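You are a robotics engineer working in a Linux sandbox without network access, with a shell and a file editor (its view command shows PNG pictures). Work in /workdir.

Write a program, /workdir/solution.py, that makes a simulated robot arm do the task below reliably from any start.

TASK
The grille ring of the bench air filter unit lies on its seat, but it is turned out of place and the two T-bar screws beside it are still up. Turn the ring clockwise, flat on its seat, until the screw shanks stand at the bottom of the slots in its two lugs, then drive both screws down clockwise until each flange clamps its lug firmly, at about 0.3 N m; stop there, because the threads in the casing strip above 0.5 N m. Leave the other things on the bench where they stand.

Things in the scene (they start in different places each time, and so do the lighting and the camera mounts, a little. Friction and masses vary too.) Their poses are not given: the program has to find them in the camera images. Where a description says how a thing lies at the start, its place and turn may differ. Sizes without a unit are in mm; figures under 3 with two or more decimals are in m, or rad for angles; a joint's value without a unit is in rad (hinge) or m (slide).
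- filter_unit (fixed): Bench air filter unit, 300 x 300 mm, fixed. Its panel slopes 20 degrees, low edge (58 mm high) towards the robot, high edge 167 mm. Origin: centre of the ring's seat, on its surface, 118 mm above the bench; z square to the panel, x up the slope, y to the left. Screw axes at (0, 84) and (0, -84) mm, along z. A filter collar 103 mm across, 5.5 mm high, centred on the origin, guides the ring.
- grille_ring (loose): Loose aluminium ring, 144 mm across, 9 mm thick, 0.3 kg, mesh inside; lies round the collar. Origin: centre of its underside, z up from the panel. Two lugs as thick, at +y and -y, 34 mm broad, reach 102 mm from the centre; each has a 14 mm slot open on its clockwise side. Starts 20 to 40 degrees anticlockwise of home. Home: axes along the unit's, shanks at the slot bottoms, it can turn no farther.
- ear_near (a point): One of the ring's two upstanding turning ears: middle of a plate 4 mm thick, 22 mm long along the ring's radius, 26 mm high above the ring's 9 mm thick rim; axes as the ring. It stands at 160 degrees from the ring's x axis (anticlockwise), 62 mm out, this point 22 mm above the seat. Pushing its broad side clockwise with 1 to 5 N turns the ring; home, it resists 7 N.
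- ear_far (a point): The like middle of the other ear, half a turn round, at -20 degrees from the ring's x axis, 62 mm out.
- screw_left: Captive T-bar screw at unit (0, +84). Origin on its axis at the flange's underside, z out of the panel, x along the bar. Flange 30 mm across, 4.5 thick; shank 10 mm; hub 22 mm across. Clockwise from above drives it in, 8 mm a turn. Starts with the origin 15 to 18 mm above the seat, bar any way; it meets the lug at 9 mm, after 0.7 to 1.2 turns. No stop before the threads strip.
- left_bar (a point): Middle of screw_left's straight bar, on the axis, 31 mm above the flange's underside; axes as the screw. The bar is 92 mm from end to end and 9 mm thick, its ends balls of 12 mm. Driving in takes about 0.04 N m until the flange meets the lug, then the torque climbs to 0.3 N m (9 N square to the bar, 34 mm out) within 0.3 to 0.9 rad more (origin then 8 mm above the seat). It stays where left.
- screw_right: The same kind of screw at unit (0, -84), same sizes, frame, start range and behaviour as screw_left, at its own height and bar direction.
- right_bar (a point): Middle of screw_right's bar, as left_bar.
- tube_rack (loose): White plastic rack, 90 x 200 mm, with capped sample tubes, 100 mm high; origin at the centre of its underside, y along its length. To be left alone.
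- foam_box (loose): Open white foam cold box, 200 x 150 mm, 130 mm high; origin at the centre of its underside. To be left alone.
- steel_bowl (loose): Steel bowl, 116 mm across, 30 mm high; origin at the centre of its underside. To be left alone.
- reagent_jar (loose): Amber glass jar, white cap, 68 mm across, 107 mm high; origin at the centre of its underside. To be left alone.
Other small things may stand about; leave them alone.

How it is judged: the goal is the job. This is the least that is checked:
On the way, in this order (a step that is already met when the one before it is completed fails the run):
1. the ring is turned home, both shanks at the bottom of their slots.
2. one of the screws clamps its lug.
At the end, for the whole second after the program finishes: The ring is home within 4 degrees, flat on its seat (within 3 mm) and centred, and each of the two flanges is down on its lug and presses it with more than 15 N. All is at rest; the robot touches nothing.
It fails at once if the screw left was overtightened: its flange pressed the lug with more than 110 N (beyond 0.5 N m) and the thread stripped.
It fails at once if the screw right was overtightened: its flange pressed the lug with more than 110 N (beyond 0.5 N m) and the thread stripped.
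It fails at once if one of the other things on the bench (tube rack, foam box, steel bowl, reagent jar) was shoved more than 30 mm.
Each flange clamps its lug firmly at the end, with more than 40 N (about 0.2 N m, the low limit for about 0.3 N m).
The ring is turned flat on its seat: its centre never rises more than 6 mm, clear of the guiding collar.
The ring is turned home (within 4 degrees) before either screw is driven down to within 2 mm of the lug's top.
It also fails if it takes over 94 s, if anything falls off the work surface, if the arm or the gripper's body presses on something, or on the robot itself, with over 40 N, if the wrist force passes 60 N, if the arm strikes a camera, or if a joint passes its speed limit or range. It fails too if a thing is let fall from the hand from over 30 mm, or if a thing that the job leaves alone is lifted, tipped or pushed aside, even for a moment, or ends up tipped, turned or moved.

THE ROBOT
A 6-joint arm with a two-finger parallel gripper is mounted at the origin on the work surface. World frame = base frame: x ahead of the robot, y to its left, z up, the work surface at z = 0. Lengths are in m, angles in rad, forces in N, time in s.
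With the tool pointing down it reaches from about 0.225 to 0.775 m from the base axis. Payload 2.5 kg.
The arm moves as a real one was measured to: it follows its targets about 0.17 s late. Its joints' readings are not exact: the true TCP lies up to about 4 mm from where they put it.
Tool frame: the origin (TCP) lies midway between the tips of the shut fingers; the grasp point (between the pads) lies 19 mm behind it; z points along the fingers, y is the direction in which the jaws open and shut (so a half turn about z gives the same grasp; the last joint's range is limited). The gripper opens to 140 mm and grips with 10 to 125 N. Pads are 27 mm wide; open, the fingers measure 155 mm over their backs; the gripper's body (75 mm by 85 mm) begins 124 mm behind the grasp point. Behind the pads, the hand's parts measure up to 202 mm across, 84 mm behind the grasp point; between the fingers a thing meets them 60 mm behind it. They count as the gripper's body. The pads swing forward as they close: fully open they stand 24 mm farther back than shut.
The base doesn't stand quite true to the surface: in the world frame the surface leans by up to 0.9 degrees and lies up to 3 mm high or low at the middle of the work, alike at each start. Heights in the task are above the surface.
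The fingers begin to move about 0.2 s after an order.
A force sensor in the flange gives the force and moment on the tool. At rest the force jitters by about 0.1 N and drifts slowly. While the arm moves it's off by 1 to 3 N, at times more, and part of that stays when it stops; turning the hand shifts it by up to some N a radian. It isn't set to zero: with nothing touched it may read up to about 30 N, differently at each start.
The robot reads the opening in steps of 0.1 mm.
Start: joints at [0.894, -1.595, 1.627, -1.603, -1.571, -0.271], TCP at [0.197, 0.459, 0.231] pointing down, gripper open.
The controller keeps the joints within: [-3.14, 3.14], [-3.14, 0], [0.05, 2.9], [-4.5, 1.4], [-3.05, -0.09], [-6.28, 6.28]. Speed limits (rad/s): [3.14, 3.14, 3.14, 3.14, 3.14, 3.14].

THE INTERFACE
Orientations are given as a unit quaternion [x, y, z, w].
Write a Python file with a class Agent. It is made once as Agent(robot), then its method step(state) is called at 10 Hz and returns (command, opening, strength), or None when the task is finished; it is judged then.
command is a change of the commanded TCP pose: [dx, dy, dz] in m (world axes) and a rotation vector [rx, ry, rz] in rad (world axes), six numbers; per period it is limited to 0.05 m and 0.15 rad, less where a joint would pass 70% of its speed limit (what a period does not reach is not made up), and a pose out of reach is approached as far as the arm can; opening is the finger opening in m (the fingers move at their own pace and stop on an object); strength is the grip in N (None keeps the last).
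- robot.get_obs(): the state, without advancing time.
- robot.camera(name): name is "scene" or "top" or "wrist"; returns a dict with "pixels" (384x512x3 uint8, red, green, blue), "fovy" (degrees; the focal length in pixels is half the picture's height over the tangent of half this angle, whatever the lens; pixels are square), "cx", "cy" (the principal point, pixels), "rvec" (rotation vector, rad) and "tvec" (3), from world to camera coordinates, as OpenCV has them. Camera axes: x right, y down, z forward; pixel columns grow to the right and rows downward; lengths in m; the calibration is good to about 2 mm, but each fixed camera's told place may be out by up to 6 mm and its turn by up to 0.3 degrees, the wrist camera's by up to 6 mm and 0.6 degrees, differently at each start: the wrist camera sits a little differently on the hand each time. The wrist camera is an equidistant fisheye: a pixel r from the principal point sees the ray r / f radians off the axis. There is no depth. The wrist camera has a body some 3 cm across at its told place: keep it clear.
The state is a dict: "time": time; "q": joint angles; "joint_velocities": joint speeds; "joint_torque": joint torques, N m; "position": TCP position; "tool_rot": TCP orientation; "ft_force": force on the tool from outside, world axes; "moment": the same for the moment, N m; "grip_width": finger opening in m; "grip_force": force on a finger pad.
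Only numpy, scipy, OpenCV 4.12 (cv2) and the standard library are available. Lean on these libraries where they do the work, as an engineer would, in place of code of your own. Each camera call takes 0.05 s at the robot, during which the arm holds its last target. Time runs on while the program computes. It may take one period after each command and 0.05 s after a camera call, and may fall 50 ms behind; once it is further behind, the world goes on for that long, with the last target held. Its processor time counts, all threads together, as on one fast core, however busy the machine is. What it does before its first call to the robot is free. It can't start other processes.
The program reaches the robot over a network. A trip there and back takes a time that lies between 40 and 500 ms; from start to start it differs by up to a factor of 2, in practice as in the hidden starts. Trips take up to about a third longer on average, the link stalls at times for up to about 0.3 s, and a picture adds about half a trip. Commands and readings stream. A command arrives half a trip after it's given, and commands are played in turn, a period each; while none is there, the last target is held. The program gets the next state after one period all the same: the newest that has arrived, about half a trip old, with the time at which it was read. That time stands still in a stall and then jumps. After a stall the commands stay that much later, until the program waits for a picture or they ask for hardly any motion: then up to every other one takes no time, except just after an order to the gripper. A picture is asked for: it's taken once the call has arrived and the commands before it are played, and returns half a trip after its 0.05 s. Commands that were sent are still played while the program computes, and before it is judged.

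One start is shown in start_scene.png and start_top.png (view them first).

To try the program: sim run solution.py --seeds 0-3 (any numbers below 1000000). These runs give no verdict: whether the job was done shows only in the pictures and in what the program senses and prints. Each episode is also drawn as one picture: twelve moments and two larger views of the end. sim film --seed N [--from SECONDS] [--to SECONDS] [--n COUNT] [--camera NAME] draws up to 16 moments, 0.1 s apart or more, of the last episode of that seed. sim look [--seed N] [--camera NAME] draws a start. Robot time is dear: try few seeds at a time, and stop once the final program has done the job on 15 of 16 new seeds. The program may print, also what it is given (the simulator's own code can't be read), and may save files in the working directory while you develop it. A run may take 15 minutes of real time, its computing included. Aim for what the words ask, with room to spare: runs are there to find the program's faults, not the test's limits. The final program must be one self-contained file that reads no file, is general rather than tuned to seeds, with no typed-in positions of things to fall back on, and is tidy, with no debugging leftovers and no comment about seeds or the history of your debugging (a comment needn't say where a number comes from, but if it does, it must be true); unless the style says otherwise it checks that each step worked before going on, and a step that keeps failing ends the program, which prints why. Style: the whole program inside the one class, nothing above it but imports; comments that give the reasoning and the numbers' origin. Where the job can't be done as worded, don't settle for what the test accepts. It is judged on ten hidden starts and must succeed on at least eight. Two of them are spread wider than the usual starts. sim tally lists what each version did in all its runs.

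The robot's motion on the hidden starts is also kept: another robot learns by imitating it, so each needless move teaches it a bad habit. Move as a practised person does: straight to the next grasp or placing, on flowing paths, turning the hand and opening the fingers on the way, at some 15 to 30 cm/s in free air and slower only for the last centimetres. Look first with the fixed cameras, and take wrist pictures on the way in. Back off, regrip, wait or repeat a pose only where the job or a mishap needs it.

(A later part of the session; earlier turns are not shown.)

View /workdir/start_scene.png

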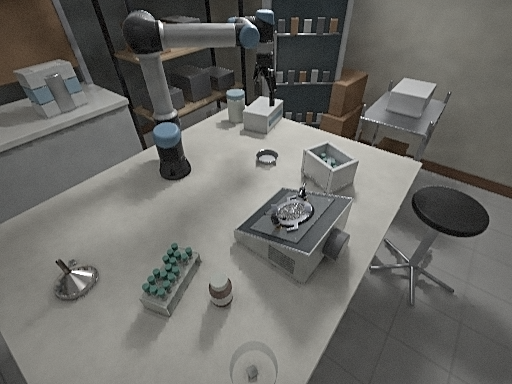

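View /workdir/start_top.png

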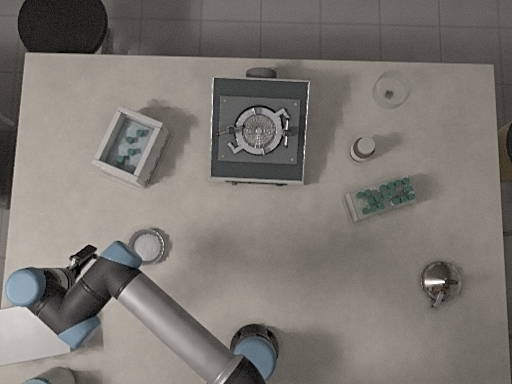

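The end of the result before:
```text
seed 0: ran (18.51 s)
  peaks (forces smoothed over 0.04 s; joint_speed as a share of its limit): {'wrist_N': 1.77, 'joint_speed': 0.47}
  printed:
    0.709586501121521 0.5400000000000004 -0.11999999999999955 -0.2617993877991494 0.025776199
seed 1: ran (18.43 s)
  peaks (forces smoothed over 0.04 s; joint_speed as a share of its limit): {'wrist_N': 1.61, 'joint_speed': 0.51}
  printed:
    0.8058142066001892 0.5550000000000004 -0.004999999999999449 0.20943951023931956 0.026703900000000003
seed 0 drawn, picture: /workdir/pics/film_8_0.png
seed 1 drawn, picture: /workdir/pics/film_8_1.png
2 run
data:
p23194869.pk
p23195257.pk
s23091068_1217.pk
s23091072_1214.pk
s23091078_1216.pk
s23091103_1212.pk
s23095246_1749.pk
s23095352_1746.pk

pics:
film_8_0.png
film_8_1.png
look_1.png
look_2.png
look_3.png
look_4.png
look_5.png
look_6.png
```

```bash
cd /workdir; cat > a1.py <<'E'
import pickle,glob,cv2,numpy as np
from scipy.spatial.transform import Rotation as R
np.set_printoptions(precision=3,suppress=True,linewidth=200)
for k,f in enumerate(sorted(glob.glob('data/p*.pk'))):
    log,pics,u=pickle.load(open(f,'rb'))
    ims=[p[1]['pixels'][...,::-1] for p in pics if p[0]=='wrist']
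    while len(ims)<9: ims.append(ims[0]*0)
    cv2.imwrite(f'm{k}.png',np.vstack([np.hstack(ims[i:i+3]) for i in (0,3,6)]))
    print(u,[(p[3],p[2]['time']) for p in pics])
    for i,(st,p,q) in enumerate(log):
        if k==0 or i%4==0:
          Rt=R.from_quat(st['tool_rot'])
          print(i,'%.2f'%st['time'],'q6 %.3f'%st['q'][5],(p-st['position'])*1e3,(Rt.inv()*R.from_quat(q)).as_rotvec(),'F',st['ft_force'].round(1),'M',st['moment'],'Mz %.3f'%Rt.inv().apply(st['moment'])[2],'tq %.2f'%st['joint_torque'][5],'%.4f'%st['grip_width'])
E
python3 a1.py
```

View /workdir/m0.png

View /workdir/pics/film_8_0.png

```text
(np.float64(0.5550000000000004), np.float64(-0.004999999999999449), np.float64(0.20943951023931956)) [(0, 0.1167), (0, 0.2583), (0, 0.4), (24, 2.95), (30, 3.7), (40, 4.8417), (60, 6.9833), (83, 9.425), (97, 10.9667), (157, 17.1083)]
0 0.00 q6 -0.271 [ 0.735 -0.89   0.059] [-0.001 -0.    -0.004] F [ 0.7 -5.8 -2.4] M [-0.049  0.031 -0.066] Mz 0.066 tq 0.04 0.1400
1 0.50 q6 -0.271 [ 2.928 -3.552  0.237] [-0.003 -0.002 -0.017] F [ 0.9 -5.9 -2. ] M [-0.058  0.019 -0.083] Mz 0.083 tq -0.08 0.1400
2 0.60 q6 -0.273 [ 6.377 -7.728  0.521] [-0.007 -0.003 -0.038] F [ 0.7 -5.9 -2.4] M [-0.05   0.034 -0.077] Mz 0.077 tq -0.14 0.1400
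3 0.70 q6 -0.281 [ 10.538 -12.762   0.86 ] [-0.011 -0.006 -0.062] F [ 0.6 -5.2 -3.1] M [-0.038  0.04  -0.064] Mz 0.064 tq -0.25 0.1400
4 0.80 q6 -0.298 [ 14.887 -18.018   1.221] [-0.016 -0.008 -0.088] F [ 0.2 -5.  -2.6] M [-0.047  0.049 -0.066] Mz 0.066 tq -0.21 0.1400
5 0.90 q6 -0.327 [ 19.176 -23.259   1.567] [-0.02  -0.01  -0.113] F [ 0.6 -4.3 -2.2] M [-0.011  0.051 -0.048] Mz 0.048 tq -0.19 0.1400
6 1.00 q6 -0.367 [ 23.339 -28.35    1.902] [-0.024 -0.013 -0.138] F [ 0.4 -5.  -1.2] M [-0.007  0.054 -0.054] Mz 0.054 tq -0.24 0.1400
7 1.10 q6 -0.419 [ 27.302 -33.225   2.222] [-0.028 -0.015 -0.162] F [ 0.1 -4.9 -2.7] M [-0.001  0.052 -0.082] Mz 0.081 tq -0.26 0.1400
8 1.20 q6 -0.482 [ 31.052 -37.833   2.535] [-0.032 -0.017 -0.184] F [ 0.6 -4.3 -2.4] M [ 0.024  0.058 -0.056] Mz 0.056 tq -0.33 0.1400
9 1.30 q6 -0.556 [ 34.518 -42.172   2.799] [-0.036 -0.019 -0.205] F [ 0.5 -4.4 -0.7] M [ 0.04   0.07  -0.056] Mz 0.055 tq -0.26 0.1400
10 1.40 q6 -0.640 [ 37.735 -46.138   3.063] [-0.039 -0.021 -0.224] F [ 1.7 -4.3 -2.4] M [ 0.042  0.098 -0.062] Mz 0.060 tq -0.26 0.1400
11 1.50 q6 -0.735 [ 40.626 -49.756   3.291] [-0.042 -0.023 -0.242] F [ 1.1 -4.2 -2.7] M [ 0.044  0.117 -0.044] Mz 0.041 tq -0.22 0.1400
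12 1.60 q6 -0.839 [ 43.194 -52.979   3.502] [-0.045 -0.024 -0.257] F [ 0.7 -2.6 -3.3] M [ 0.061  0.137 -0.045] Mz 0.042 tq -0.30 0.1400
13 1.70 q6 -0.953 [ 45.408 -55.784   3.681] [-0.047 -0.026 -0.271] F [ 0.6 -4.1 -2.5] M [ 0.067  0.139 -0.038] Mz 0.035 tq -0.21 0.1400
14 1.80 q6 -1.076 [ 47.256 -58.141   3.833] [-0.049 -0.027 -0.282] F [ 0.5 -2.3 -1.1] M [ 0.084  0.174 -0.045] Mz 0.042 tq -0.26 0.1400
15 1.90 q6 -1.206 [ 48.73  -60.039   3.955] [-0.05  -0.028 -0.291] F [ 2.5 -2.8 -1.2] M [ 0.077  0.197 -0.037] Mz 0.032 tq -0.15 0.1400
16 2.00 q6 -1.345 [ 49.811 -61.456   4.045] [-0.051 -0.029 -0.298] F [ 1.7 -2.4 -2.3] M [ 0.096  0.222 -0.036] Mz 0.032 tq -0.18 0.1400
17 2.10 q6 -1.490 [ 50.506 -62.379   4.118] [-0.052 -0.029 -0.302] F [ 1.7 -1.9 -1.9] M [ 0.093  0.245 -0.03 ] Mz 0.026 tq -0.13 0.1400
18 2.20 q6 -1.641 [ 50.803 -62.811   4.16 ] [-0.052 -0.03  -0.304] F [ 2.7 -1.3 -3.1] M [ 0.107  0.285 -0.034] Mz 0.031 tq -0.19 0.1400
19 2.30 q6 -1.797 [ 50.705 -62.734   4.172] [-0.052 -0.03  -0.303] F [ 2.6 -1.  -1.7] M [ 0.081  0.319 -0.023] Mz 0.015 tq -0.13 0.1400
20 2.40 q6 -1.955 [ 50.206 -62.145   4.155] [-0.052 -0.03  -0.3  ] F [ 1.7 -1.9 -0.7] M [ 0.096  0.332 -0.037] Mz 0.034 tq -0.09 0.1400
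21 2.50 q6 -2.115 [ 49.312 -61.057   4.103] [-0.051 -0.029 -0.295] F [ 1.7 -0.3 -2. ] M [ 0.089  0.374 -0.003] Mz -0.000 tq -0.03 0.1400
22 2.60 q6 -2.273 [ 48.034 -59.47    4.028] [-0.049 -0.028 -0.287] F [ 0.5  0.1 -1.9] M [ 0.061  0.398 -0.017] Mz 0.010 tq -0.02 0.1400
23 2.70 q6 -2.430 [ 46.361 -57.395   3.903] [-0.047 -0.027 -0.277] F [ 0.7 -0.9 -1. ] M [ 0.041  0.425 -0.007] Mz -0.002 tq 0.11 0.1400
24 2.80 q6 -2.581 [ 44.314 -54.852   3.74 ] [-0.045 -0.026 -0.265] F [ 0.5 -0.3 -0.8] M [ 0.043  0.455 -0.035] Mz 0.030 tq 0.09 0.1400
25 3.05 q6 -2.854 [ 28.903 -35.153   2.508] [-0.03  -0.017 -0.174] F [ 0.7 -0.6 -2.2] M [-0.043  0.486 -0.048] Mz 0.027 tq 0.19 0.1400
26 3.15 q6 -2.913 [ 34.37  -42.025   2.818] [-0.035 -0.019 -0.204] F [-0.   1.7 -1.5] M [ 0.141  0.612 -0.002] Mz 0.037 tq -0.86 0.1400
27 3.25 q6 -3.009 [ 34.594 -42.542   2.789] [-0.035 -0.02  -0.205] F [ 0.8  1.6 -3.1] M [ 0.017  0.55  -0.007] Mz 0.012 tq -0.28 0.1400
28 3.35 q6 -3.116 [ 32.274 -39.751   2.651] [-0.033 -0.019 -0.192] F [-1.3 -0.4 -2.3] M [-0.016  0.566 -0.002] Mz 0.003 tq -0.02 0.1400
29 3.45 q6 -3.219 [ 28.95  -35.654   2.405] [-0.03  -0.017 -0.172] F [-0.6  1.2 -1.2] M [-0.059  0.55  -0.015] Mz 0.008 tq 0.12 0.1400
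30 3.55 q6 -3.314 [ 25.166 -30.969   2.094] [-0.026 -0.015 -0.15 ] F [-0.4  1.5 -2.6] M [-0.068  0.563 -0.016] Mz 0.012 tq 0.21 0.1400
31 3.80 q6 -3.466 [ 13.446 -16.241   1.231] [-0.014 -0.008 -0.081] F [-0.5  1.2 -2.5] M [-0.126  0.567 -0.04 ] Mz 0.024 tq 0.15 0.1400
32 3.90 q6 -3.495 [ 14.042 -17.114   1.133] [-0.015 -0.008 -0.083] F [-2.2  1.6 -1.7] M [-0.039  0.642 -0.001] Mz 0.022 tq -0.31 0.1400
33 4.00 q6 -3.537 [ 11.578 -14.17    0.904] [-0.012 -0.006 -0.068] F [-1.7  1.5 -2.7] M [-0.098  0.605 -0.013] Mz 0.015 tq 0.11 0.1400
34 4.10 q6 -3.577 [ 7.697 -9.408  0.632] [-0.008 -0.004 -0.046] F [-1.5  1.2 -2.9] M [-0.135  0.587 -0.01 ] Mz 0.001 tq 0.20 0.1400
35 4.20 q6 -3.609 [ 4.05  -4.929  0.357] [-0.004 -0.002 -0.024] F [-1.4  0.1 -2.1] M [-0.156  0.581 -0.015] Mz 0.001 tq 0.19 0.1400
36 4.30 q6 -3.630 [ 1.714 -2.036  0.133] [-0.002 -0.001 -0.011] F [-1.6  1.2 -1.9] M [-0.144  0.602 -0.041] Mz 0.032 tq 0.25 0.1400
37 4.40 q6 -3.640 [ 0.58  -0.656  0.088] [-0.001 -0.    -0.004] F [-2.   1.  -2.1] M [-0.144  0.6   -0.026] Mz 0.019 tq 0.11 0.1400
38 4.50 q6 -3.643 [ 0.184 -0.193  0.041] [-0.    -0.    -0.001] F [-1.6  1.  -1.9] M [-0.129  0.621 -0.014] Mz 0.014 tq 0.06 0.1400
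39 4.60 q6 -3.644 [ 0.057 -0.053  0.016] [-0. -0. -0.] F [-1.5  0.9 -2.7] M [-0.124  0.625 -0.026] Mz 0.028 tq -0.01 0.1400
40 4.70 q6 -3.645 [ 0.426  0.074 -1.141] [-0. -0. -0.] F [-2.3  0.7 -2.5] M [-0.141  0.603 -0.007] Mz 0.002 tq 0.05 0.1400
41 4.94 q6 -3.645 [ 1.596  0.339 -4.489] [-0.  0. -0.] F [-1.4  1.2 -2.4] M [-0.131  0.598 -0.001] Mz -0.001 tq 0.04 0.1400
42 5.04 q6 -3.645 [ 3.322  0.66  -9.41 ] [-0.  0.  0.] F [-2.1  1.1 -1.8] M [-0.111  0.626 -0.017] Mz 0.023 tq -0.02 0.1400
43 5.14 q6 -3.644 [  5.123   1.118 -14.62 ] [-0.  0.  0.] F [-1.   0.8 -1.4] M [-0.11   0.606 -0.022] Mz 0.027 tq 0.05 0.1321
44 5.24 q6 -3.643 [  6.588   1.436 -18.792] [-0.  0.  0.] F [-1.6  1.6 -1.9] M [-0.137  0.629 -0.031] Mz 0.028 tq -0.00 0.1072
45 5.34 q6 -3.641 [  7.471   1.629 -21.148] [-0.  0. -0.] F [-1.6  0.5 -1.5] M [-0.117  0.638 -0.025] Mz 0.030 tq 0.03 0.0823
46 5.44 q6 -3.639 [  7.607   1.666 -21.675] [-0.  0.  0.] F [-1.2  0.2 -1.2] M [-0.119  0.633 -0.019] Mz 0.023 tq -0.06 0.0572
47 5.54 q6 -3.636 [  7.027   1.543 -19.987] [-0.  0.  0.] F [-0.2  0.9 -1.2] M [-0.106  0.613 -0.012] Mz 0.019 tq -0.02 0.0322
48 5.64 q6 -3.633 [  5.762   1.266 -16.342] [ 0. -0. -0.] F [-1.2  0.8 -2.1] M [-0.124  0.63  -0.002] Mz 0.005 tq 0.00 0.0073
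49 5.74 q6 -3.630 [  3.934   0.86  -11.11 ] [ 0. -0. -0.] F [-1.6  1.  -1.4] M [-0.133  0.643 -0.017] Mz 0.017 tq 0.01 0.0000
50 5.84 q6 -3.628 [ 2.099  0.469 -5.991] [ 0. -0. -0.] F [-0.9  0.4 -1.6] M [-0.125  0.619 -0.001] Mz 0.003 tq -0.01 0.0000
51 5.94 q6 -3.627 [ 0.953  0.187 -2.484] [ 0. -0. -0.] F [-1.9  1.1 -1.7] M [-0.127  0.64  -0.016] Mz 0.018 tq -0.04 0.0000
52 6.04 q6 -3.626 [ 0.352  0.056 -0.785] [ 0. -0. -0.] F [-1.5  0.5 -1.6] M [-0.136  0.644 -0.017] Mz 0.016 tq -0.07 0.0000
53 6.14 q6 -3.626 [ 0.117  0.01  -0.229] [ 0. -0. -0.] F [-1.9  0.8 -1.7] M [-0.13   0.633 -0.021] Mz 0.021 tq 0.02 0.0000
54 6.24 q6 -3.626 [ 0.033 -0.001 -0.067] [ 0. -0.  0.] F [-1.8  0.7 -1.6] M [-0.124  0.622 -0.022] Mz 0.024 tq -0.01 0.0000
55 6.34 q6 -3.626 [ 0.011 -0.004 -0.021] [ 0. -0. -0.] F [-2.2  1.2 -1.7] M [-0.143  0.64  -0.017] Mz 0.013 tq 0.03 0.0000
56 6.44 q6 -3.626 [ 0.004  0.    -0.004] [ 0. -0.  0.] F [-1.9  1.  -1.8] M [-0.116  0.628  0.002] Mz 0.004 tq -0.03 0.0000
57 6.54 q6 -3.626 [ 0.002  0.001 -0.002] [-0. -0.  0.] F [-2.3  0.9 -1.7] M [-0.116  0.627 -0.019] Mz 0.024 tq -0.01 0.0000
58 6.64 q6 -3.626 [ 0.002  0.001 -0.002] [-0. -0. -0.] F [-2.1  0.9 -1.6] M [-0.15   0.631 -0.021] Mz 0.014 tq -0.01 0.0000
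59 6.74 q6 -3.626 [ 0.002  0.001 -0.002] [-0. -0.  0.] F [-2.   0.9 -1.6] M [-0.13   0.639 -0.017] Mz 0.018 tq 0.02 0.0000
60 6.84 q6 -3.626 [-0.783  0.549 -0.123] [-0.    -0.    -0.011] F [-2.4  0.7 -1.7] M [-0.122  0.632 -0.019] Mz 0.022 tq -0.01 0.0000
61 7.08 q6 -3.626 [-3.102  2.17  -0.483] [-0.    -0.    -0.043] F [-2.   0.8 -1.1] M [-0.132  0.622 -0.022] Mz 0.021 tq -0.04 0.0000
62 7.18 q6 -3.629 [-6.653  4.654 -1.028] [-0.     0.    -0.092] F [-2.3  0.6 -2. ] M [-0.138  0.63  -0.013] Mz 0.011 tq -0.23 0.0000
63 7.28 q6 -3.642 [-10.705   7.516  -1.635] [-0.    -0.    -0.149] F [-1.2  0.  -1.9] M [-0.13   0.608 -0.015] Mz 0.014 tq -0.39 0.0079
64 7.38 q6 -3.671 [-14.594  10.214  -2.231] [ 0.    -0.    -0.203] F [-1.4 -0.1 -1.5] M [-0.136  0.614 -0.016] Mz 0.013 tq -0.32 0.0328
65 7.48 q6 -3.717 [-17.936  12.546  -2.749] [ 0.    -0.    -0.249] F [-1.1  0.8 -1.4] M [-0.131  0.619 -0.021] Mz 0.020 tq -0.38 0.0498
66 7.58 q6 -3.779 [-20.532  14.341  -3.171] [ 0.    -0.    -0.285] F [-1.5  0.4 -2. ] M [-0.129  0.589 -0.022] Mz 0.020 tq -0.27 0.0501
67 7.68 q6 -3.854 [-22.235  15.521  -3.457] [ 0.    -0.    -0.309] F [-1.4 -0.7 -1.5] M [-0.13   0.621 -0.035] Mz 0.033 tq -0.24 0.0501
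68 7.78 q6 -3.940 [-22.966  16.008  -3.583] [ 0.    -0.    -0.319] F [-2.2 -0.7 -1.7] M [-0.118  0.612 -0.033] Mz 0.035 tq -0.12 0.0501
69 7.88 q6 -4.033 [-22.698  15.811  -3.56 ] [ 0.    -0.    -0.316] F [-2.1  0.5 -2.8] M [-0.112  0.632 -0.036] Mz 0.041 tq -0.04 0.0501
70 7.98 q6 -4.128 [-21.439  14.919  -3.383] [ 0.    -0.    -0.298] F [-2.7  0.4 -1.4] M [-0.11   0.663 -0.018] Mz 0.027 tq -0.04 0.0501
71 8.08 q6 -4.221 [-19.237  13.375  -3.049] [ 0.    -0.    -0.268] F [-3.3  0.6 -2.3] M [-0.084  0.63  -0.025] Mz 0.040 tq 0.14 0.0501
72 8.18 q6 -4.309 [-16.198  11.253  -2.574] [ 0.     0.    -0.226] F [-3.1  0.2 -3.1] M [-0.092  0.641 -0.029] Mz 0.042 tq 0.17 0.0501
73 8.28 q6 -4.386 [-12.451   8.637  -1.991] [-0.     0.    -0.174] F [-4.4  0.4 -2.3] M [-0.085  0.665 -0.03 ] Mz 0.047 tq 0.25 0.0501
74 8.38 q6 -4.451 [-8.157  5.642 -1.318] [-0.     0.    -0.114] F [-4.1  0.5 -2.2] M [-0.07   0.676 -0.06 ] Mz 0.081 tq 0.30 0.0501
75 8.48 q6 -4.501 [-4.294  2.954 -0.717] [-0.    0.   -0.06] F [-3.6  0.4 -3.3] M [-0.091  0.671 -0.047] Mz 0.061 tq 0.34 0.0501
76 8.58 q6 -4.532 [-1.818  1.228 -0.332] [-0.     0.    -0.026] F [-4.3  0.3 -3.5] M [-0.08   0.674 -0.024] Mz 0.044 tq 0.30 0.0501
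77 8.68 q6 -4.548 [-0.613  0.402 -0.127] [-0.     0.    -0.009] F [-4.3 -0.1 -3.3] M [-0.09   0.679 -0.058] Mz 0.073 tq 0.14 0.0501
78 8.78 q6 -4.553 [-0.194  0.126 -0.054] [-0.     0.    -0.003] F [-4.3  0.3 -3.3] M [-0.102  0.649 -0.067] Mz 0.075 tq 0.10 0.0501
79 8.88 q6 -4.555 [-0.06   0.031 -0.02 ] [-0.     0.    -0.001] F [-4.5  0.  -2.8] M [-0.083  0.661 -0.048] Mz 0.064 tq 0.02 0.0501
80 8.98 q6 -4.556 [-0.018  0.001 -0.004] [ 0.  0. -0.] F [-4.5  0.3 -3. ] M [-0.09   0.647 -0.068] Mz 0.080 tq 0.01 0.0501
81 9.08 q6 -4.556 [-0.007 -0.003 -0.001] [ 0.  0. -0.] F [-4.4  0.  -3. ] M [-0.089  0.659 -0.062] Mz 0.075 tq -0.03 0.0501
82 9.18 q6 -4.556 [-0.001  0.     0.001] [ 0.  0. -0.] F [-4.  -0.2 -2.9] M [-0.087  0.662 -0.055] Mz 0.070 tq 0.06 0.0501
83 9.28 q6 -4.556 [-0.001  0.     0.001] [0.   0.   0.14] F [-4.1  0.2 -3. ] M [-0.101  0.651 -0.069] Mz 0.077 tq -0.03 0.0501
84 9.53 q6 -4.556 [-0.001  0.004  0.002] [ 0.   -0.    0.28] F [-4.5 -0.3 -3.1] M [-0.09   0.666 -0.052] Mz 0.066 tq 0.67 0.0501
85 9.62 q6 -4.517 [-0.001  0.     0.001] [0.    0.    0.381] F [-3.9 -0.4 -2.1] M [-0.096  0.637 -0.046] Mz 0.057 tq 1.41 0.0501
86 9.72 q6 -4.418 [-0.001  0.     0.001] [0.    0.    0.422] F [-3.3 -0.4 -2.9] M [-0.096  0.65  -0.042] Mz 0.053 tq 0.60 0.0501
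87 9.82 q6 -4.292 [-0.001  0.     0.001] [0.    0.    0.435] F [-2.7  0.5 -2.5] M [-0.114  0.626 -0.05 ] Mz 0.053 tq 0.27 0.0501
88 9.93 q6 -4.156 [-0.     0.004 -0.004] [-0.    0.    0.44] F [-3.2  0.5 -2.8] M [-0.088  0.64  -0.026] Mz 0.040 tq 0.12 0.0501
89 10.03 q6 -4.017 [-0.001  0.     0.001] [0.    0.    0.441] F [-2.2  0.5 -2.3] M [-0.121  0.642 -0.039] Mz 0.042 tq 0.06 0.0501
90 10.12 q6 -3.878 [-0.001  0.004  0.002] [-0.    -0.     0.442] F [-1.5  0.6 -1.3] M [-0.117  0.629 -0.018] Mz 0.022 tq -0.03 0.0501
91 10.22 q6 -3.738 [-0.001 -0.    -0.005] [0.    0.    0.442] F [-1.4  0.3 -2.3] M [-0.119  0.615 -0.015] Mz 0.018 tq 0.02 0.0501
92 10.32 q6 -3.598 [-0.001  0.     0.001] [ 0.    -0.     0.442] F [-0.5 -0.4 -1. ] M [-0.124  0.619 -0.002] Mz 0.004 tq 0.03 0.0501
93 10.43 q6 -3.458 [-0.001  0.     0.001] [ 0.    -0.     0.442] F [-0.5  0.6 -1.2] M [-0.143  0.625 -0.017] Mz 0.013 tq 0.06 0.0501
94 10.53 q6 -3.318 [-0.001  0.     0.001] [ 0.    -0.     0.442] F [-0.6 -0.4 -1.9] M [-0.147  0.614 -0.013] Mz 0.007 tq 0.03 0.0501
95 10.62 q6 -3.178 [-0.001  0.     0.001] [ 0.    -0.     0.442] F [ 1.4 -0.9 -2.9] M [-0.157  0.599 -0.005] Mz -0.005 tq 0.07 0.0501
96 10.72 q6 -3.038 [-0.001  0.004  0.002] [-0.     0.     0.442] F [ 0.8 -1.  -1.9] M [-0.15   0.614 -0.011] Mz 0.004 tq 0.07 0.0501
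97 10.82 q6 -2.898 [-0.001  0.     0.001] [ 0.    -0.     0.442] F [ 0.5  0.4 -1.2] M [-0.14   0.624 -0.026] Mz 0.022 tq -0.01 0.0501
98 11.07 q6 -2.635 [-0.001 -0.    -0.005] [0.    0.    0.318] F [ 1.2 -1.5 -1.2] M [-0.17   0.629 -0.017] Mz 0.004 tq -0.18 0.0501
99 11.17 q6 -2.570 [-0.001  0.     0.001] [ 0.    -0.     0.394] F [ 1.8 -2.6 -0.8] M [-0.14   0.627 -0.007] Mz 0.005 tq 1.07 0.0501
100 11.27 q6 -2.462 [-0.001 -0.    -0.005] [0.    0.    0.426] F [ 1.8 -2.5 -1.7] M [-0.168  0.628 -0.023] Mz 0.010 tq 0.44 0.0501
101 11.37 q6 -2.333 [-0.001  0.     0.001] [ 0.    -0.     0.437] F [ 2.5 -2.5 -0.5] M [-0.157  0.633 -0.047] Mz 0.036 tq 0.20 0.0501
102 11.47 q6 -2.196 [-0.001  0.004  0.002] [-0.    0.    0.44] F [ 2.7 -3.6 -1.9] M [-0.172  0.634 -0.039] Mz 0.024 tq 0.07 0.0501
103 11.57 q6 -2.057 [-0.001  0.     0.001] [-0.    -0.     0.441] F [ 1.6 -4.1 -2.2] M [-0.178  0.646 -0.068] Mz 0.050 tq 0.06 0.0501
104 11.67 q6 -1.918 [-0.001  0.     0.001] [-0.    -0.     0.442] F [ 0.6 -5.6 -2.1] M [-0.175  0.651 -0.043] Mz 0.028 tq 0.04 0.0501
105 11.77 q6 -1.778 [-0.001  0.     0.001] [-0.    -0.     0.442] F [ 1.4 -4.6 -1.5] M [-0.168  0.643 -0.051] Mz 0.038 tq 0.08 0.0501
106 11.87 q6 -1.638 [-0.001  0.004  0.002] [-0.     0.     0.442] F [ 0.4 -5.3 -1.5] M [-0.198  0.642 -0.05 ] Mz 0.026 tq 0.00 0.0501
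107 11.97 q6 -1.498 [-0.001  0.     0.001] [-0.    -0.     0.442] F [ 1.4 -6.6 -1.7] M [-0.17   0.647 -0.087] Mz 0.071 tq 0.12 0.0501
108 12.07 q6 -1.358 [-0.001  0.     0.001] [-0.    -0.     0.442] F [ 0.7 -6.2 -2.1] M [-0.148  0.661 -0.094] Mz 0.086 tq 0.10 0.0501
109 12.17 q6 -1.218 [-0.001  0.     0.001] [-0.    -0.     0.442] F [-0.1 -5.5 -3.1] M [-0.163  0.671 -0.097] Mz 0.085 tq 0.06 0.0501
110 12.27 q6 -1.078 [-0.001  0.     0.001] [-0.    -0.     0.442] F [-0.5 -5.8 -2.7] M [-0.141  0.663 -0.104] Mz 0.098 tq 0.04 0.0501
111 12.37 q6 -0.938 [-0.001  0.     0.001] [-0.    -0.     0.442] F [-1.5 -6.7 -3. ] M [-0.136  0.692 -0.098] Mz 0.096 tq -0.02 0.0501
112 12.47 q6 -0.798 [-0.     0.004 -0.004] [ 0.    -0.     0.442] F [-1.5 -6.  -1.8] M [-0.12   0.674 -0.116] Mz 0.117 tq 0.00 0.0501
113 12.57 q6 -0.658 [-0.001  0.     0.001] [-0.     0.     0.442] F [-1.8 -6.1 -2.1] M [-0.118  0.669 -0.097] Mz 0.100 tq 0.03 0.0501
114 12.67 q6 -0.518 [-0.001  0.     0.001] [-0.     0.     0.372] F [-2.3 -6.4 -1.7] M [-0.131  0.668 -0.109] Mz 0.106 tq 0.05 0.0501
115 12.77 q6 -0.378 [-0.001  0.     0.001] [-0.     0.     0.302] F [-3.9 -7.  -2.5] M [-0.121  0.688 -0.121] Mz 0.122 tq -0.32 0.0501
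116 12.87 q6 -0.257 [-0.001  0.     0.001] [-0.     0.     0.251] F [-2.9 -6.  -3.6] M [-0.115  0.692 -0.125] Mz 0.128 tq -0.69 0.0501
117 12.97 q6 -0.167 [-0.001  0.004  0.002] [0.    0.    0.231] F [-3.4 -5.7 -2.9] M [-0.107  0.698 -0.132] Mz 0.138 tq -0.24 0.0501
118 13.07 q6 -0.090 [-0.001 -0.    -0.005] [-0.    -0.     0.224] F [-3.7 -5.8 -3.2] M [-0.107  0.689 -0.121] Mz 0.127 tq -0.04 0.0501
119 13.17 q6 -0.018 [-0.001  0.     0.001] [-0.     0.     0.222] F [-4.3 -5.2 -2.7] M [-0.117  0.696 -0.124] Mz 0.127 tq 0.02 0.0501
120 13.27 q6 0.053 [-0.001  0.     0.001] [-0.     0.     0.221] F [-3.3 -4.5 -3.5] M [-0.114  0.688 -0.122] Mz 0.125 tq 0.03 0.0501
121 13.37 q6 0.123 [-0.001  0.     0.001] [-0.     0.     0.221] F [-3.7 -5.2 -3. ] M [-0.098  0.701 -0.113] Mz 0.123 tq 0.06 0.0501
122 13.47 q6 0.193 [-0.001  0.     0.001] [-0.     0.     0.221] F [-4.2 -5.3 -3. ] M [-0.108  0.697 -0.105] Mz 0.113 tq -0.02 0.0501
123 13.57 q6 0.263 [-0.001  0.004  0.002] [ 0.    -0.     0.221] F [-4.5 -5.4 -3.5] M [-0.095  0.685 -0.137] Mz 0.146 tq 0.09 0.0501
124 13.67 q6 0.333 [-0.001  0.     0.001] [-0.     0.     0.221] F [-3.8 -4.4 -3.6] M [-0.096  0.688 -0.118] Mz 0.128 tq 0.00 0.0501
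125 13.77 q6 0.403 [-0.001  0.004  0.002] [ 0.    -0.     0.221] F [-4.  -4.3 -4.5] M [-0.077  0.713 -0.1  ] Mz 0.119 tq 0.00 0.0501
126 13.87 q6 0.473 [-0.001  0.004  0.002] [ 0.    -0.     0.221] F [-4.6 -3.7 -4.3] M [-0.087  0.692 -0.115] Mz 0.128 tq 0.03 0.0501
127 13.97 q6 0.543 [-0.001 -0.    -0.005] [-0.    -0.     0.221] F [-5.6 -3.4 -3.9] M [-0.088  0.684 -0.128] Mz 0.139 tq 0.02 0.0501
128 14.07 q6 0.613 [-0.001  0.     0.001] [-0.     0.     0.221] F [-5.5 -4.1 -3.2] M [-0.084  0.672 -0.126] Mz 0.138 tq -0.00 0.0501
129 14.17 q6 0.683 [-0.001  0.004  0.002] [ 0.    -0.     0.221] F [-4.6 -3.4 -2.5] M [-0.084  0.672 -0.103] Mz 0.116 tq -0.04 0.0501
130 14.27 q6 0.753 [-0.001  0.     0.001] [-0.     0.     0.221] F [-5.4 -3.5 -3.6] M [-0.083  0.691 -0.114] Mz 0.129 tq 0.02 0.0501
131 14.37 q6 0.823 [-0.001  0.     0.001] [-0.     0.     0.221] F [-5.9 -2.9 -3.7] M [-0.069  0.672 -0.094] Mz 0.113 tq 0.00 0.0501
132 14.47 q6 0.893 [-0.001  0.     0.001] [-0.     0.     0.221] F [-5.5 -1.8 -4.3] M [-0.081  0.692 -0.099] Mz 0.115 tq 0.01 0.0501
133 14.57 q6 0.963 [-0.001 -0.    -0.005] [-0.    -0.     0.221] F [-5.7 -2.2 -4. ] M [-0.085  0.663 -0.088] Mz 0.101 tq 0.03 0.0501
134 14.67 q6 1.033 [-0.001  0.     0.001] [0.    0.    0.221] F [-5.  -2.3 -3.5] M [-0.086  0.685 -0.104] Mz 0.117 tq -0.04 0.0501
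135 14.77 q6 1.103 [-0.001  0.004  0.002] [ 0.    -0.     0.171] F [-5.2 -1.9 -4. ] M [-0.092  0.663 -0.113] Mz 0.123 tq 0.03 0.0501
136 14.87 q6 1.173 [-0.001  0.     0.001] [0.    0.    0.121] F [-5.6 -1.6 -3.7] M [-0.066  0.667 -0.102] Mz 0.121 tq -0.26 0.0501
137 14.97 q6 1.229 [-0.001 -0.    -0.005] [-0.     0.     0.085] F [-5.3 -2.  -3.3] M [-0.088  0.675 -0.096] Mz 0.109 tq -0.47 0.0501
138 15.07 q6 1.264 [-0.001  0.     0.001] [0.   0.   0.07] F [-5.  -1.7 -3.4] M [-0.078  0.678 -0.085] Mz 0.102 tq -0.22 0.0501
139 15.17 q6 1.288 [-0.001  0.004  0.002] [ 0.    -0.     0.065] F [-5.4 -1.9 -3.4] M [-0.088  0.666 -0.098] Mz 0.110 tq -0.05 0.0501
140 15.27 q6 1.310 [-0.001  0.     0.001] [0.    0.    0.064] F [-5.3 -0.8 -3.9] M [-0.073  0.672 -0.088] Mz 0.107 tq -0.03 0.0501
141 15.37 q6 1.331 [-0.001  0.     0.001] [0.    0.    0.063] F [-4.5 -1.8 -3.2] M [-0.093  0.66  -0.067] Mz 0.079 tq -0.01 0.0501
142 15.47 q6 1.351 [-0.001  0.004  0.002] [ 0.    -0.     0.063] F [-4.7 -1.8 -3.5] M [-0.082  0.665 -0.073] Mz 0.089 tq -0.03 0.0501
143 15.57 q6 1.371 [-0.001  0.     0.001] [0.    0.    0.063] F [-5.  -1.2 -4.1] M [-0.079  0.665 -0.084] Mz 0.100 tq 0.02 0.0501
144 15.67 q6 1.391 [-0.001  0.     0.001] [0.    0.    0.063] F [-5.3 -1.2 -3.9] M [-0.085  0.669 -0.066] Mz 0.081 tq 0.04 0.0501
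145 15.77 q6 1.411 [-0.001 -0.    -0.005] [-0.     0.     0.063] F [-4.9 -0.3 -4.1] M [-0.058  0.675 -0.071] Mz 0.095 tq 0.04 0.0501
146 15.87 q6 1.431 [-0.001  0.     0.001] [0.    0.    0.063] F [-5.4 -1.4 -3.7] M [-0.08   0.652 -0.083] Mz 0.098 tq -0.03 0.0501
147 15.97 q6 1.451 [-0.001  0.     0.001] [0.    0.    0.063] F [-5.4 -0.8 -3.3] M [-0.089  0.664 -0.089] Mz 0.101 tq 0.01 0.0501
148 16.07 q6 1.471 [-0.001  0.     0.001] [0.    0.    0.063] F [-5.5 -1.1 -3.5] M [-0.106  0.65  -0.086] Mz 0.092 tq -0.00 0.0501
149 16.17 q6 1.491 [-0.001  0.     0.001] [0.    0.    0.043] F [-4.7 -0.6 -3. ] M [-0.094  0.66  -0.078] Mz 0.088 tq 0.05 0.0501
150 16.27 q6 1.511 [-0.001 -0.    -0.005] [-0.     0.     0.023] F [-5.2 -0.1 -3.3] M [-0.083  0.652 -0.086] Mz 0.099 tq -0.12 0.0501
151 16.37 q6 1.525 [-0.001 -0.    -0.005] [-0.     0.     0.009] F [-4.9 -1.  -3.3] M [-0.086  0.659 -0.066] Mz 0.080 tq -0.22 0.0501
152 16.47 q6 1.531 [-0.001 -0.    -0.005] [-0.     0.     0.003] F [-4.6 -0.8 -3.2] M [-0.094  0.66  -0.075] Mz 0.085 tq -0.09 0.0501
153 16.57 q6 1.533 [-0.001  0.     0.001] [0.    0.    0.001] F [-5.  -0.8 -3.2] M [-0.082  0.667 -0.062] Mz 0.079 tq -0.06 0.0501
154 16.67 q6 1.534 [-0.001  0.     0.001] [0. 0. 0.] F [-4.8 -0.7 -3.3] M [-0.099  0.67  -0.058] Mz 0.069 tq -0.05 0.0501
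155 16.77 q6 1.534 [-0.001  0.     0.001] [0. 0. 0.] F [-5.  -0.9 -3.1] M [-0.092  0.643 -0.079] Mz 0.089 tq 0.00 0.0501
156 16.87 q6 1.534 [-0.001  0.     0.001] [0. 0. 0.] F [-4.6 -0.9 -3.1] M [-0.092  0.67  -0.071] Mz 0.083 tq 0.04 0.0501
(np.float64(0.5400000000000004), np.float64(-0.11999999999999955), np.float64(-0.2617993877991494)) [(0, 0.1167), (0, 0.2667), (0, 0.4167), (24, 2.9667), (30, 3.725), (40, 4.875), (60, 7.025), (83, 9.475), (97, 11.025), (157, 17.175)]
0 0.00 q6 -0.271 [ 0.723 -1.134  0.059] [-0.001 -0.001 -0.003] F [ 3.2  5.6 -9.4] M [ 0.136 -0.181 -0.06 ] Mz 0.060 tq 0.02 0.1400
4 0.82 q6 -0.294 [ 14.861 -23.291   1.242] [-0.012 -0.011 -0.07 ] F [ 2.1  6.3 -9.2] M [ 0.206 -0.14  -0.07 ] Mz 0.071 tq -0.24 0.1400
8 1.22 q6 -0.459 [ 31.145 -49.182   2.564] [-0.026 -0.023 -0.148] F [  3.2   6.7 -10.5] M [ 0.251 -0.138 -0.052] Mz 0.059 tq -0.23 0.1400
12 1.62 q6 -0.786 [ 43.311 -69.005   3.534] [-0.036 -0.032 -0.207] F [ 1.1  6.6 -9.3] M [ 0.329 -0.038 -0.059] Mz 0.074 tq -0.24 0.1400
16 2.02 q6 -1.254 [ 49.953 -80.119   4.118] [-0.041 -0.038 -0.24 ] F [ -0.4   6.  -10. ] M [ 0.442  0.123 -0.048] Mz 0.075 tq -0.10 0.1400
20 2.42 q6 -1.819 [ 50.348 -81.16    4.25 ] [-0.041 -0.039 -0.242] F [ -1.1   5.2 -10.7] M [ 0.469  0.291 -0.029] Mz 0.065 tq -0.05 0.1400
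24 2.82 q6 -2.392 [ 44.485 -71.748   3.852] [-0.036 -0.034 -0.214] F [ -2.    4.  -10.7] M [ 0.453  0.483 -0.04 ] Mz 0.076 tq 0.10 0.1400
28 3.37 q6 -2.871 [ 32.507 -52.027   2.679] [-0.027 -0.024 -0.155] F [ -3.3   0.9 -11.3] M [ 0.425  0.642 -0.037] Mz 0.077 tq -0.01 0.1400
32 3.92 q6 -3.205 [ 14.064 -22.187   1.157] [-0.012 -0.01  -0.067] F [ -4.1   2.4 -11.7] M [ 0.467  0.806 -0.031] Mz 0.097 tq -0.33 0.1400
36 4.33 q6 -3.321 [ 1.845 -2.845  0.139] [-0.002 -0.001 -0.009] F [ -3.7   0.8 -12.2] M [ 0.322  0.799 -0.05 ] Mz 0.081 tq 0.19 0.1400
40 4.72 q6 -3.335 [ 0.423 -0.134 -1.144] [-0. -0. -0.] F [ -3.1   0.9 -11.5] M [ 0.345  0.816 -0.031] Mz 0.071 tq -0.00 0.1400
44 5.28 q6 -3.334 [  6.628  -1.758 -19.119] [-0.  0.  0.] F [ -3.3   0.1 -11.1] M [ 0.321  0.795 -0.049] Mz 0.082 tq 0.06 0.1093
48 5.67 q6 -3.330 [  5.888  -1.562 -16.919] [ 0. -0. -0.] F [ -2.3   0.4 -10.5] M [ 0.314  0.784 -0.042] Mz 0.074 tq 0.04 0.0094
52 6.08 q6 -3.327 [ 0.376 -0.103 -0.864] [ 0. -0. -0.] F [ -3.1   1.  -11.2] M [ 0.356  0.794 -0.05 ] Mz 0.094 tq -0.04 0.0000
56 6.47 q6 -3.327 [ 0.004 -0.006 -0.001] [ 0. -0. -0.] F [ -3.    1.5 -11. ] M [ 0.331  0.792 -0.029] Mz 0.067 tq -0.07 0.0000
60 6.88 q6 -3.327 [-0.449  0.84  -0.12 ] [ 0.    -0.    -0.011] F [ -3.    0.7 -11.4] M [ 0.344  0.782 -0.044] Mz 0.086 tq -0.05 0.0000
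64 7.42 q6 -3.367 [-8.503 15.985 -2.268] [-0.    -0.    -0.206] F [ -3.2   0.1 -11.7] M [ 0.294  0.803 -0.058] Mz 0.081 tq -0.32 0.0307
68 7.83 q6 -3.617 [-13.545  25.306  -3.656] [-0.    -0.    -0.328] F [ -2.5  -1.2 -11.4] M [ 0.246  0.812 -0.065] Mz 0.071 tq -0.17 0.0501
72 8.22 q6 -3.964 [-9.651 17.949 -2.624] [ 0.    -0.    -0.233] F [-2.4 -3.  -9.6] M [ 0.205  0.835 -0.072] Mz 0.062 tq 0.17 0.0501
76 8.62 q6 -4.179 [-1.144  2.068 -0.337] [ 0.     0.    -0.028] F [ -0.9  -5.2 -10.9] M [ 0.185  0.826 -0.079] Mz 0.062 tq 0.28 0.0501
80 9.03 q6 -4.203 [-0.013  0.016 -0.006] [-0.  0. -0.] F [ -0.7  -4.5 -10. ] M [ 0.159  0.797 -0.079] Mz 0.057 tq 0.00 0.0501
84 9.57 q6 -4.203 [ 0.001 -0.004  0.003] [0.   0.   0.28] F [ -0.7  -4.5 -10.2] M [ 0.165  0.809 -0.074] Mz 0.052 tq 0.24 0.0501
88 9.97 q6 -3.814 [-0.002  0.001 -0.004] [-0.     0.     0.451] F [ -3.3  -2.9 -10.8] M [ 0.202  0.831 -0.075] Mz 0.064 tq 0.11 0.0501
92 10.38 q6 -3.256 [-0.002  0.001 -0.004] [-0.     0.     0.453] F [ -2.7  -0.  -11.5] M [ 0.32   0.803 -0.039] Mz 0.071 tq 0.03 0.0501
96 10.78 q6 -2.696 [ 0.003 -0.     0.003] [-0.    -0.     0.454] F [ -2.8   2.3 -10.7] M [ 0.361  0.742 -0.024] Mz 0.077 tq -0.00 0.0501
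100 11.32 q6 -2.118 [ 0.003 -0.     0.003] [-0.     0.     0.435] F [ -0.9   4.4 -11.2] M [0.372 0.652 0.002] Mz 0.064 tq 0.51 0.0501
104 11.72 q6 -1.576 [ 0.003 -0.     0.003] [-0.     0.     0.453] F [ 3.4  4.9 -9.1] M [ 0.344  0.558 -0.007] Mz 0.071 tq 0.03 0.0501
108 12.12 q6 -1.016 [-0.002  0.001 -0.004] [ 0.    -0.     0.454] F [ 6.3  3.8 -9. ] M [ 0.271  0.492 -0.014] Mz 0.059 tq 0.05 0.0501
112 12.53 q6 -0.456 [-0.002  0.001 -0.004] [ 0.    -0.     0.454] F [ 6.8  2.9 -8.2] M [ 0.192  0.508 -0.019] Mz 0.037 tq 0.02 0.0501
116 12.93 q6 0.087 [ 0.003 -0.     0.003] [0.   0.   0.26] F [ 7.6 -1.5 -8. ] M [ 0.102  0.529 -0.06 ] Mz 0.043 tq -0.72 0.0501
120 13.32 q6 0.400 [ 0.003 -0.     0.003] [0.    0.    0.227] F [ 6.3 -3.1 -7.6] M [ 0.083  0.593 -0.075] Mz 0.045 tq 0.04 0.0501
124 13.72 q6 0.680 [-0.002  0.001 -0.004] [-0.    -0.     0.227] F [ 5.6 -3.5 -8.2] M [ 0.091  0.599 -0.069] Mz 0.042 tq 0.01 0.0501
128 14.12 q6 0.960 [-0.002  0.001 -0.004] [-0.    -0.     0.227] F [ 4.7 -4.1 -8.2] M [ 0.09   0.653 -0.081] Mz 0.048 tq 0.03 0.0501
132 14.53 q6 1.240 [ 0.003 -0.     0.003] [ 0.    -0.     0.227] F [ 3.3 -5.  -8. ] M [ 0.085  0.7   -0.089] Mz 0.050 tq -0.02 0.0501
136 14.93 q6 1.520 [ 0.003 -0.     0.003] [ 0.    -0.     0.127] F [ 2.3 -5.8 -9.8] M [ 0.117  0.749 -0.09 ] Mz 0.057 tq -0.03 0.0501
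140 15.32 q6 1.661 [ 0.003 -0.     0.003] [ 0.    -0.     0.066] F [ 1.1 -5.3 -9.5] M [ 0.107  0.74  -0.103] Mz 0.067 tq 0.06 0.0501
144 15.72 q6 1.742 [-0.002  0.001 -0.004] [-0.    -0.     0.065] F [ 1.9 -4.9 -9.4] M [ 0.13   0.751 -0.071] Mz 0.044 tq -0.01 0.0501
148 16.12 q6 1.822 [-0.002  0.001 -0.004] [-0.    -0.     0.065] F [  0.6  -4.6 -10.1] M [ 0.134  0.795 -0.079] Mz 0.048 tq -0.02 0.0501
152 16.52 q6 1.884 [-0.002  0.001 -0.004] [-0.    -0.     0.003] F [ 0.2 -4.5 -9.7] M [ 0.143  0.79  -0.094] Mz 0.066 tq -0.15 0.0501
156 16.93 q6 1.887 [-0.002  0.001 -0.004] [-0. -0.  0.] F [  0.4  -4.6 -10. ] M [ 0.159  0.791 -0.096] Mz 0.073 tq -0.03 0.0501
```

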